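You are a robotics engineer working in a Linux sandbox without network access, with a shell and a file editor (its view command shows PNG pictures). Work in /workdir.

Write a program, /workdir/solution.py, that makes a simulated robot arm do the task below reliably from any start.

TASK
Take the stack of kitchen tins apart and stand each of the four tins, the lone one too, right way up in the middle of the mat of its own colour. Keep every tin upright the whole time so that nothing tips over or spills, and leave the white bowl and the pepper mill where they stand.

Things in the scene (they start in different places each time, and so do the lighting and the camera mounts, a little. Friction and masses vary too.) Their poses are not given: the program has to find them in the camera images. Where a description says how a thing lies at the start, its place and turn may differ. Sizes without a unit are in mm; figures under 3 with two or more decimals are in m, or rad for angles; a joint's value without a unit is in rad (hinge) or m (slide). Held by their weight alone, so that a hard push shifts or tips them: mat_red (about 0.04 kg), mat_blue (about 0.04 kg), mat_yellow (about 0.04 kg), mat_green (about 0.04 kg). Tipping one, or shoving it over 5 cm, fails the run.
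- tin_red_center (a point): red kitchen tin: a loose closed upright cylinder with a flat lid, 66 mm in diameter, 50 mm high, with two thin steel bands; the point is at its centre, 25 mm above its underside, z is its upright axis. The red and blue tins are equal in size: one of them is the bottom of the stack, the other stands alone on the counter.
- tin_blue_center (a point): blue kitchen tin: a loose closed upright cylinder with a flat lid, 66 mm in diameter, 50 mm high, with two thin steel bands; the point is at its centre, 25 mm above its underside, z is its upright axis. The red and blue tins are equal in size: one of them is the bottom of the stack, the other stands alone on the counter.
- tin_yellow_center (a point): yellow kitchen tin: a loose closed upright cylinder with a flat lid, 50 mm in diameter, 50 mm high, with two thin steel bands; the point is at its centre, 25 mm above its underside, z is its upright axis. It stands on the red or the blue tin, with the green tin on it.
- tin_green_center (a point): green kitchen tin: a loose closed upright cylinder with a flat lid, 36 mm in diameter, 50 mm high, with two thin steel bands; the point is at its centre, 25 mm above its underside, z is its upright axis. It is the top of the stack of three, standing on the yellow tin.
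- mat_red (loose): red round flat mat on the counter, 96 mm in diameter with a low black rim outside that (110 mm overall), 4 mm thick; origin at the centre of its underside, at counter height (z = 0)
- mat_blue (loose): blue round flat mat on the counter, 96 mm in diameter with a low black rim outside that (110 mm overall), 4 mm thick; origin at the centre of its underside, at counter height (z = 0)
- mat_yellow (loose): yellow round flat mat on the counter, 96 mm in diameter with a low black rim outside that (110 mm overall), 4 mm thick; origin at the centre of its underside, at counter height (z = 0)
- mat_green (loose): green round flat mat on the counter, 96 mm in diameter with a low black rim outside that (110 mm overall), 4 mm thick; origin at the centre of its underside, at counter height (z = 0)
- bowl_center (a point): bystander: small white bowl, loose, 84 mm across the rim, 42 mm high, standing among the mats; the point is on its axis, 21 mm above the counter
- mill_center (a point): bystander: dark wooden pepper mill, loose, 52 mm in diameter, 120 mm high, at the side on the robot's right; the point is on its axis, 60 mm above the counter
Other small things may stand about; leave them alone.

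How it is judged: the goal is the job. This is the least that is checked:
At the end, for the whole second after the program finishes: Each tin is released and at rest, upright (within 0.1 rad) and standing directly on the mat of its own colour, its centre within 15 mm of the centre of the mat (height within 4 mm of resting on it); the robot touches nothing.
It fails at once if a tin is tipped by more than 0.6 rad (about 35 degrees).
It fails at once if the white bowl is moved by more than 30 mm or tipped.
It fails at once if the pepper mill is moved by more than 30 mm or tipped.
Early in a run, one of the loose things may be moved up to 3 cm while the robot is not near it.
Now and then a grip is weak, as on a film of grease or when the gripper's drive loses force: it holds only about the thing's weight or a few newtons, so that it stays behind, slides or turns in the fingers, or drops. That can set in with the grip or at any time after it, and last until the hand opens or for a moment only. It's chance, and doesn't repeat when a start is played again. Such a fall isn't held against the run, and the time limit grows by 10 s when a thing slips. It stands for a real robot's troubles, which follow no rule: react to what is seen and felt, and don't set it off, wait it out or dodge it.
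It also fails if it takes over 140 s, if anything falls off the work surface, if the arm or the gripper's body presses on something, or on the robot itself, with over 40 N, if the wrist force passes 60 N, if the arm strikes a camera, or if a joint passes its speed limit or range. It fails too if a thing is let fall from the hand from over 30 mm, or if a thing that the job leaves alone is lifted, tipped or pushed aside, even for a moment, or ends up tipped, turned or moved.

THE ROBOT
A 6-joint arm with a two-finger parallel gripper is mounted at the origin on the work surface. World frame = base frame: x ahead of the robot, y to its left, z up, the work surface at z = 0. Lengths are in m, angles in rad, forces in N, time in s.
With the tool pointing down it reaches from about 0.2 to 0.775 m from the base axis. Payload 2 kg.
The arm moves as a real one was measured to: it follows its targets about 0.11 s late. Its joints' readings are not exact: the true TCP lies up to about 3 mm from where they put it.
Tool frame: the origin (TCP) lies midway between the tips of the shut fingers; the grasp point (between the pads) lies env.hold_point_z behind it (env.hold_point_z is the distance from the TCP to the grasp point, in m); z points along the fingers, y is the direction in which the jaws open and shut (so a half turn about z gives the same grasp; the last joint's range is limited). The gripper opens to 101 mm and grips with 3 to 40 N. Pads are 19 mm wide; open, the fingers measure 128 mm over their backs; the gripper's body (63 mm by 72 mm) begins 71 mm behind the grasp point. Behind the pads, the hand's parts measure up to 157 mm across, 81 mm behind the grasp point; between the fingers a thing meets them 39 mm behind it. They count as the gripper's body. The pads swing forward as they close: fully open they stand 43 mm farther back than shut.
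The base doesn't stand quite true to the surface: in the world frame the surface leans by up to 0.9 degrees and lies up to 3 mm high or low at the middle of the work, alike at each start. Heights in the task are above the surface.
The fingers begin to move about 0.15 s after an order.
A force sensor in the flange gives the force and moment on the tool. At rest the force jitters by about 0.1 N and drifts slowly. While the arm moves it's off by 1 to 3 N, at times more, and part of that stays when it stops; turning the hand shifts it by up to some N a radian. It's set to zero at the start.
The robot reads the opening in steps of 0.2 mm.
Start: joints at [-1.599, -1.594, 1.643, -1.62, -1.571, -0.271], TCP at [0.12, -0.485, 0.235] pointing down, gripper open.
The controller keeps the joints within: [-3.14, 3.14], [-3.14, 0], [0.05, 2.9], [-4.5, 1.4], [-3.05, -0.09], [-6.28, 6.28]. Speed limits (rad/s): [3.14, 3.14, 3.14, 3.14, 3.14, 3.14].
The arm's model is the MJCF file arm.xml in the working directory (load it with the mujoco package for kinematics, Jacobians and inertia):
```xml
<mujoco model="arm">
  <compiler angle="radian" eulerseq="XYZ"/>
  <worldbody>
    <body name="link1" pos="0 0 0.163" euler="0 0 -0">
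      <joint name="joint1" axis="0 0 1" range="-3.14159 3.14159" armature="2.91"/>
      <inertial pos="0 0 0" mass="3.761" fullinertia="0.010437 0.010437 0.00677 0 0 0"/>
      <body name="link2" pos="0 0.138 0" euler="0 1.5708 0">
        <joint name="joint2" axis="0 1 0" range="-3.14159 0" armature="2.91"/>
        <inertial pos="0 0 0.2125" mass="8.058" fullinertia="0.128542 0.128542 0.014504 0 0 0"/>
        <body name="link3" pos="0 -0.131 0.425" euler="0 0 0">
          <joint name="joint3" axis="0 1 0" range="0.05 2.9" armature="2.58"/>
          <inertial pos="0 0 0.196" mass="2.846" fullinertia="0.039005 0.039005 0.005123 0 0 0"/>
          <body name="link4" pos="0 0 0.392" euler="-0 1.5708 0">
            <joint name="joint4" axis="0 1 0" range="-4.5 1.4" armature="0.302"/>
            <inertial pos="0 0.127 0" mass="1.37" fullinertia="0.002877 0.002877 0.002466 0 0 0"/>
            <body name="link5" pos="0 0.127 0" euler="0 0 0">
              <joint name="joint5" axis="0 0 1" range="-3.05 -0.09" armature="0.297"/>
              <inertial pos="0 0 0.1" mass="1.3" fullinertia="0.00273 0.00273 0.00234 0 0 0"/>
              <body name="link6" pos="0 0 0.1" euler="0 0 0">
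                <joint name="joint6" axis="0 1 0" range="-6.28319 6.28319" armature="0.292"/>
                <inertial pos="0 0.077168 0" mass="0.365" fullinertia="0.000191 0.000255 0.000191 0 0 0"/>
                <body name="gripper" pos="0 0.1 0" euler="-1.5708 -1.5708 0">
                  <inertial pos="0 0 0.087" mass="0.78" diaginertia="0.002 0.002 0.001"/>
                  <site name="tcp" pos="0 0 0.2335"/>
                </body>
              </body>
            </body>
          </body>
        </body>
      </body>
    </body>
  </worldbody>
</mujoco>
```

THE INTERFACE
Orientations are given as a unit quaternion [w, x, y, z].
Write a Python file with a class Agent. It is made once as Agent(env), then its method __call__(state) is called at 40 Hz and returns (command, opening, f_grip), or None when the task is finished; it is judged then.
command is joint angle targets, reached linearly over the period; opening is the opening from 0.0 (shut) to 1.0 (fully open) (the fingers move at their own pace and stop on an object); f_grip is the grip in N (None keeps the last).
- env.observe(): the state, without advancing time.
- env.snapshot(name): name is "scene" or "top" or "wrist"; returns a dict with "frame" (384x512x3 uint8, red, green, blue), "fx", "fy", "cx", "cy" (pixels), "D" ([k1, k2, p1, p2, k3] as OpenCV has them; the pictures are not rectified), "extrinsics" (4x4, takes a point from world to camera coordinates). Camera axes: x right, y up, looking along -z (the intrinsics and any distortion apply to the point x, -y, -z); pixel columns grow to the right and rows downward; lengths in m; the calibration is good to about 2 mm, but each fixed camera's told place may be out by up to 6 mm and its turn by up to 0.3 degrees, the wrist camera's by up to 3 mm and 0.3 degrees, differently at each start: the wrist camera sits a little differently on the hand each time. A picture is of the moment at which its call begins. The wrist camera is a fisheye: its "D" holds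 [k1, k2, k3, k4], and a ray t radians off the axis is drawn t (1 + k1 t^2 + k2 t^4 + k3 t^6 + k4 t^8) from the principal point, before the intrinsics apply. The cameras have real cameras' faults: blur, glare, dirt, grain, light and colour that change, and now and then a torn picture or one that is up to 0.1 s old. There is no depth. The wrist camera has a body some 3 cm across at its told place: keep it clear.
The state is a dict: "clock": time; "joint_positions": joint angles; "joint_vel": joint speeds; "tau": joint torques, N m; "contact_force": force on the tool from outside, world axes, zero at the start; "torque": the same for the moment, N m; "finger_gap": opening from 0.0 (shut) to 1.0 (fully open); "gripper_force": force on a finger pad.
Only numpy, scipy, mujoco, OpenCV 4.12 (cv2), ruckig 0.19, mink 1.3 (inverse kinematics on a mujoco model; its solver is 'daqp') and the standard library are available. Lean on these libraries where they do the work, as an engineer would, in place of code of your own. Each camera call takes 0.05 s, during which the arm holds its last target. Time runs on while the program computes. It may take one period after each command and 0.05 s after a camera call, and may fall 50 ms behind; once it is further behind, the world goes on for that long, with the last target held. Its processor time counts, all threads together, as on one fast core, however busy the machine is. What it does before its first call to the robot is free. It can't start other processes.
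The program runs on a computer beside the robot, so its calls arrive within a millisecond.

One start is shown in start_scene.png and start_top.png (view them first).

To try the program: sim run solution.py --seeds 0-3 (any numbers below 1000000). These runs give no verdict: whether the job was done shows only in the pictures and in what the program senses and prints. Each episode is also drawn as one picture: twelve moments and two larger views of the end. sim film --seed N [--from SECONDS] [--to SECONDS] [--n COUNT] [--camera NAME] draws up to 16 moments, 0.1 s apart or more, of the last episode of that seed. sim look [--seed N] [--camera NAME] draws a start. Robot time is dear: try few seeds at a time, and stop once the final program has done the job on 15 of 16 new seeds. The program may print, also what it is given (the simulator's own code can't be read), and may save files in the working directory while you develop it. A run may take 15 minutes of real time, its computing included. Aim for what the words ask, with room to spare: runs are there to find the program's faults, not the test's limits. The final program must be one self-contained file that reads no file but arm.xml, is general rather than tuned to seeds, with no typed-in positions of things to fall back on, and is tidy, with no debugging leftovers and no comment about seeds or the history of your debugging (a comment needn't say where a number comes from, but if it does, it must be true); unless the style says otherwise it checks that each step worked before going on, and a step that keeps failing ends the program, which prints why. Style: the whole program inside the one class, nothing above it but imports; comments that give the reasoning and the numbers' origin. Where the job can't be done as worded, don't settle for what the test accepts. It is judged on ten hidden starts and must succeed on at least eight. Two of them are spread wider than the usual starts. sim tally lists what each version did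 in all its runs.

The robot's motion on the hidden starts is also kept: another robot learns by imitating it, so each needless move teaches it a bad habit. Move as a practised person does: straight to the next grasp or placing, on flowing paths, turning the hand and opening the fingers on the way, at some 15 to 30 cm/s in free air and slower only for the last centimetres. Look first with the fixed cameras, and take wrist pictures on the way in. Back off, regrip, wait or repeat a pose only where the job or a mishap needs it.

View /workdir/start_scene.png

View /workdir/start_top.png

```bash
cd /workdir; ls -la; sim --help; sim run --help; sim look --help; sim film --help; nproc; python -V
```

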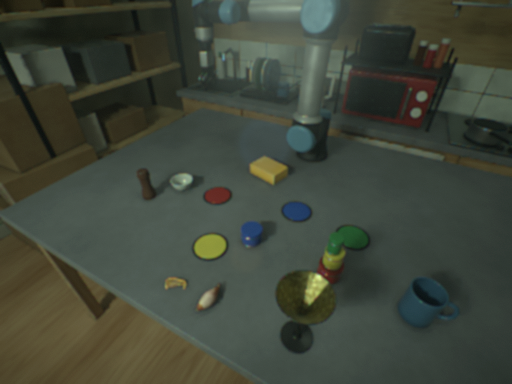

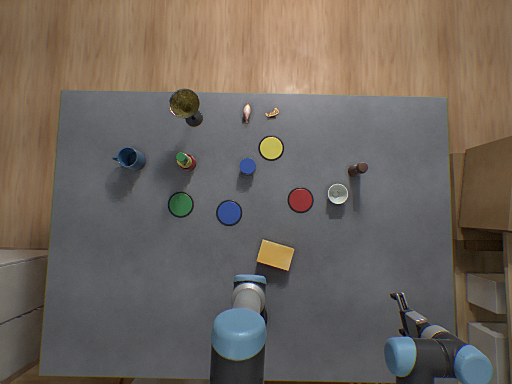

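```text
total 504
drwxr-xr-x  3 agent agent   4096 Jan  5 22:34 .
drwxr-xr-x 23 root  root    4096 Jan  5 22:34 ..
-rw-r--r--  1 agent agent   1909 Jan  1  1970 arm.xml
drwxr-xr-x  2 agent agent   4096 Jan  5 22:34 pics
-rw-r--r--  1 agent agent 224762 Jan  1  1970 start_scene.png
-rw-r--r--  1 agent agent 273866 Jan  1  1970 start_top.png
usage: sim [-h] {run,look,film,tally} ...

positional arguments:
  {run,look,film,tally}

options:
  -h, --help            show this help message and exit
usage: sim run [-h] [--seeds SEEDS] [--film] program

positional arguments:
  program

options:
  -h, --help     show this help message and exit
  --seeds SEEDS
  --film
usage: sim look [-h] [--seed SEED] [--camera CAMERA]

options:
  -h, --help       show this help message and exit
  --seed SEED
  --camera CAMERA
usage: sim film [-h] [--seed SEED] [--from START] [--to STOP] [--n N]
                [--camera CAMERA]

options:
  -h, --help       show this help message and exit
  --seed SEED
  --from START
  --to STOP
  --n N
  --camera CAMERA
4
Python 3.13.15
```

```bash
cd /workdir; for s in 1 2 3; do sim look --seed $s; done; sim look --seed 1 --camera wrist; sim look --seed 1 --camera top; ls -la pics; sim tally; pip list 2>/dev/null
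```

```text
picture: /workdir/pics/look_1.png
picture: /workdir/pics/look_2.png
picture: /workdir/pics/look_3.png
picture: /workdir/pics/look_4.png
picture: /workdir/pics/look_5.png
total 1216
drwxr-xr-x 2 agent agent   4096 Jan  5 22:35 .
drwxr-xr-x 3 agent agent   4096 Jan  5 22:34 ..
-rw-r--r-- 1 agent agent 243828 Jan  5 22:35 look_1.png
-rw-r--r-- 1 agent agent 240699 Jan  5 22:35 look_2.png
-rw-r--r-- 1 agent agent 249523 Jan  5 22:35 look_3.png
-rw-r--r-- 1 agent agent 209663 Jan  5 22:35 look_4.png
-rw-r--r-- 1 agent agent 284233 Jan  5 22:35 look_5.png
no runs yet
```

```bash
cd /workdir; python -c "
import cv2,numpy as np
I=[cv2.imread(f'pics/look_{i}.png') for i in range(1,6)]
print([i.shape for i in I])
I.append(I[0]*0)
cv2.imwrite('m.png',np.vstack([np.hstack(I[:3]),np.hstack(I[3:])]))"
```

View /workdir/m.png

```text
[(384, 512, 3), (384, 512, 3), (384, 512, 3), (384, 512, 3), (384, 512, 3)]
```

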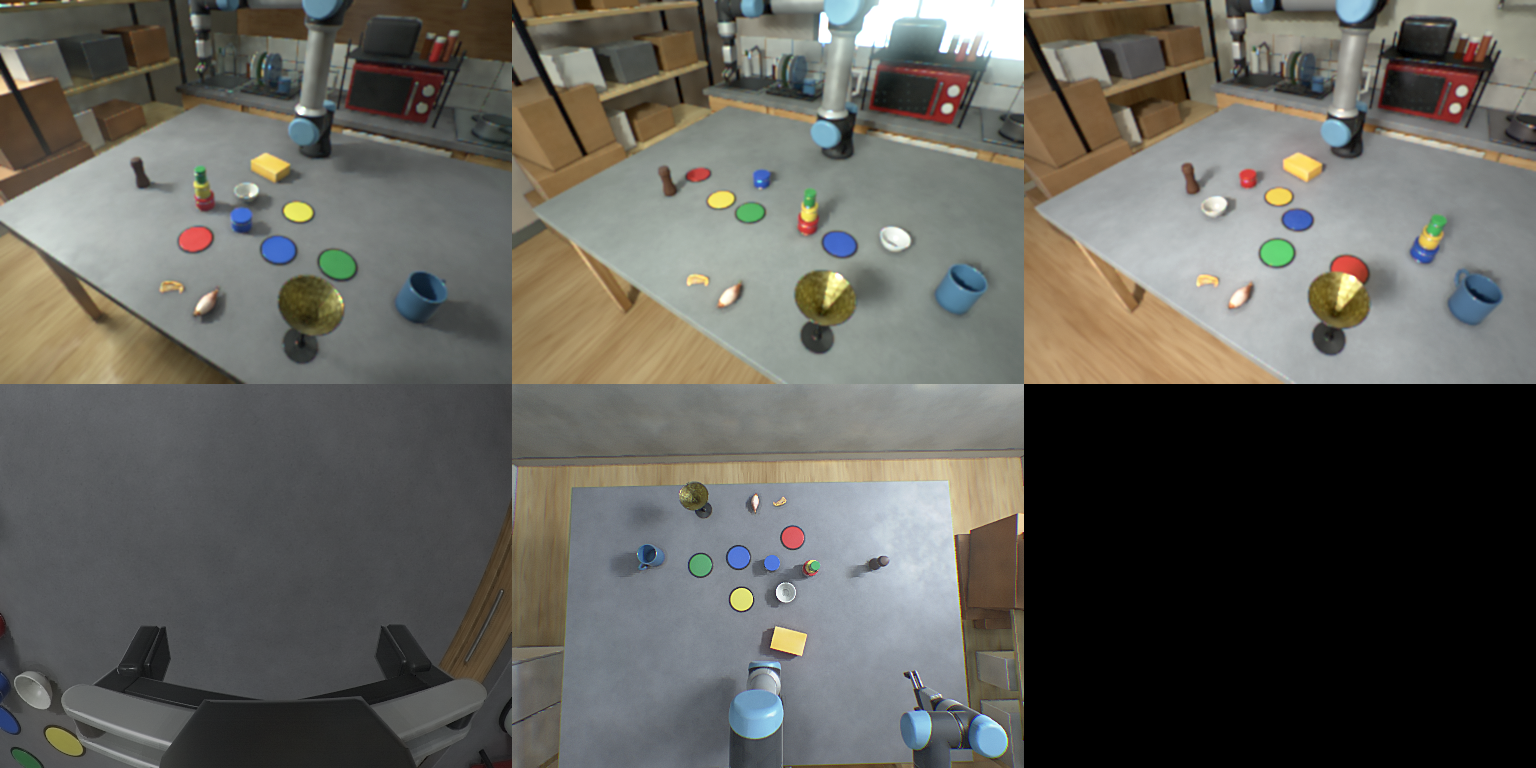

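```bash
cd /workdir; mkdir -p data; cat > cap.py <<'E'
import numpy as np, pickle, glob, time
class Agent:
    def __init__(s, env):
        s.env=env
    def __call__(s, st):
        d={'st':st,'hp':s.env.hold_point_z}
        for n in ['top','scene','wrist']:
            d[n]=[s.env.snapshot(n) for _ in range(3 if n!='wrist' else 1)]
        f='data/cap_%d.pkl'%time.time_ns()
        pickle.dump(d,open(f,'wb')); print(f)
        return None
E
time sim run cap.py --seeds 0-11; ls data; python -c "
import pickle,glob,numpy as np
np.set_printoptions(precision=4,suppress=True)
for f in sorted(glob.glob('data/cap*'))[:2]:
  d=pickle.load(open(f,'rb'));print(d['st'],d['hp'])
  for n in ['top','scene','wrist']:
    s=d[n][0];print(n,{k:v for k,v in s.items() if k not in('frame','extrinsics')});print(np.linalg.inv(s['extrinsics']))
"
```

```text
seed 0: ran (1.65 s)
  peaks (forces smoothed over 0.04 s; joint_speed as a share of its limit): {'wrist_N': 0.02, 'joint_speed': 0.0}
  printed:
    data/cap_1799188653032494862.pkl
seed 1: ran (1.65 s)
  peaks (forces smoothed over 0.04 s; joint_speed as a share of its limit): {'wrist_N': 0.02, 'joint_speed': 0.0}
  printed:
    data/cap_1799188652091934654.pkl
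seed 2: ran (1.65 s)
  peaks (forces smoothed over 0.04 s; joint_speed as a share of its limit): {'wrist_N': 0.02, 'joint_speed': 0.0}
  printed:
    data/cap_1799188651049935954.pkl
seed 3: ran (1.65 s)
  peaks (forces smoothed over 0.04 s; joint_speed as a share of its limit): {'wrist_N': 0.02, 'joint_speed': 0.0}
  printed:
    data/cap_1799188651299718362.pkl
seed 4: ran (1.65 s)
  peaks (forces smoothed over 0.04 s; joint_speed as a share of its limit): {'wrist_N': 0.02, 'joint_speed': 0.0}
  printed:
    data/cap_1799188658084369150.pkl
seed 5: ran (1.65 s)
  peaks (forces smoothed over 0.04 s; joint_speed as a share of its limit): {'wrist_N': 0.02, 'joint_speed': 0.0}
  printed:
    data/cap_1799188659285931526.pkl
seed 6: ran (1.65 s)
  peaks (forces smoothed over 0.04 s; joint_speed as a share of its limit): {'wrist_N': 0.02, 'joint_speed': 0.0}
  printed:
    data/cap_1799188659865738190.pkl
seed 7: ran (1.65 s)
  peaks (forces smoothed over 0.04 s; joint_speed as a share of its limit): {'wrist_N': 0.02, 'joint_speed': 0.0}
  printed:
    data/cap_1799188662208903287.pkl
seed 8: ran (1.65 s)
  peaks (forces smoothed over 0.04 s; joint_speed as a share of its limit): {'wrist_N': 0.02, 'joint_speed': 0.0}
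  printed:
    data/cap_1799188666414973125.pkl
seed 9: ran (1.65 s)
  peaks (forces smoothed over 0.04 s; joint_speed as a share of its limit): {'wrist_N': 0.02, 'joint_speed': 0.0}
  printed:
    data/cap_1799188666282955226.pkl
seed 10: ran (1.65 s)
  peaks (forces smoothed over 0.04 s; joint_speed as a share of its limit): {'wrist_N': 0.02, 'joint_speed': 0.0}
  printed:
    data/cap_1799188667302307912.pkl
seed 11: ran (1.65 s)
  peaks (forces smoothed over 0.04 s; joint_speed as a share of its limit): {'wrist_N': 0.02, 'joint_speed': 0.0}
  printed:
    data/cap_1799188669050574166.pkl
12 run
cap_1799188651049935954.pkl
cap_1799188651299718362.pkl
cap_1799188652091934654.pkl
cap_1799188653032494862.pkl
cap_1799188658084369150.pkl
cap_1799188659285931526.pkl
cap_1799188659865738190.pkl
cap_1799188662208903287.pkl
cap_1799188666282955226.pkl
cap_1799188666414973125.pkl
cap_1799188667302307912.pkl
cap_1799188669050574166.pkl
{'clock': 0.0, 'joint_positions': array([-1.5993, -1.5939,  1.6434, -1.6203, -1.5708, -0.2713]), 'joint_vel': array([-0.0008, -0.0014,  0.0012,  0.0015,  0.0014, -0.0022]), 'tau': array([ -0.1037, -21.2287, -22.5209,  -2.412 ,  -0.0124,  -0.0075]), 'contact_force': array([0., 0., 0.]), 'torque': array([-0.0001,  0.0009,  0.0007]), 'gripper_force': 0.0, 'finger_gap': 0.9995039682539683} 0.015
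top {'fx': 292.944, 'fy': 292.98400000000004, 'cx': 257.092, 'cy': 187.996, 'D': array([-0.033 ,  0.0374,  0.0003, -0.0001, -0.013 ])}
[[ 0.0121  0.9952 -0.0969  0.4238]
 [-0.9997  0.0141  0.0205 -0.0108]
 [ 0.0218  0.0966  0.9951  1.2614]
 [ 0.      0.      0.      1.    ]]
scene {'fx': 266.97142857142853, 'fy': 266.97142857142853, 'cx': 258.7, 'cy': 196.52857142857144, 'D': array([-0.0309,  0.    ,  0.    ,  0.    ,  0.    ])}
[[-0.5135 -0.5474  0.6608  1.1051]
 [ 0.8579 -0.313   0.4074  0.3165]
 [-0.0162  0.7762  0.6303  0.6252]
 [ 0.      0.      0.      1.    ]]
wrist {'fx': 335.44000000000005, 'fy': 335.20000000000005, 'cx': 255.5, 'cy': 191.5, 'D': array([-0.012,  0.   ,  0.   ,  0.   ])}
[[-0.9705  0.2225  0.0935  0.1523]
 [-0.2413 -0.8939 -0.3778 -0.568 ]
 [-0.0005 -0.3892  0.9212  0.4077]
 [ 0.      0.      0.      1.    ]]
{'clock': 0.0, 'joint_positions': array([-1.5993, -1.5939,  1.6434, -1.6203, -1.5708, -0.2713]), 'joint_vel': array([-0.0013,  0.0015, -0.0004,  0.0021, -0.001 , -0.0015]), 'tau': array([ -0.1125, -21.2442, -22.5233,  -2.4002,  -0.0075,  -0.0015]), 'contact_force': array([0., 0., 0.]), 'torque': array([-0.0051,  0.0008,  0.0039]), 'gripper_force': 0.0, 'finger_gap': 0.9995039682539683} 0.015
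top {'fx': 292.944, 'fy': 292.98400000000004, 'cx': 257.092, 'cy': 187.996, 'D': array([-0.033 ,  0.0374,  0.0003, -0.0001, -0.013 ])}
[[ 0.0234  0.9974 -0.0674  0.4379]
 [-0.9996  0.0225 -0.0145 -0.0268]
 [-0.0129  0.0677  0.9976  1.26  ]
 [ 0.      0.      0.      1.    ]]
scene {'fx': 266.97142857142853, 'fy': 266.97142857142853, 'cx': 258.7, 'cy': 196.52857142857144, 'D': array([-0.0309,  0.    ,  0.    ,  0.    ,  0.    ])}
[[-0.5023 -0.553   0.6648  1.1049]
 [ 0.8647 -0.3176  0.3891  0.2996]
 [-0.004   0.7703  0.6377  0.6273]
 [ 0.      0.      0.      1.    ]]
wrist {'fx': 335.44000000000005, 'fy': 335.20000000000005, 'cx': 255.5, 'cy': 191.5, 'D': array([-0.012,  0.   ,  0.   ,  0.   ])}
[[-0.9705  0.2225  0.0935  0.1523]
 [-0.2413 -0.8939 -0.3778 -0.568 ]
 [-0.0005 -0.3892  0.9212  0.4076]
 [ 0.      0.      0.      1.    ]]

real	0m24.264s
user	0m0.032s
sys	0m0.020s
```

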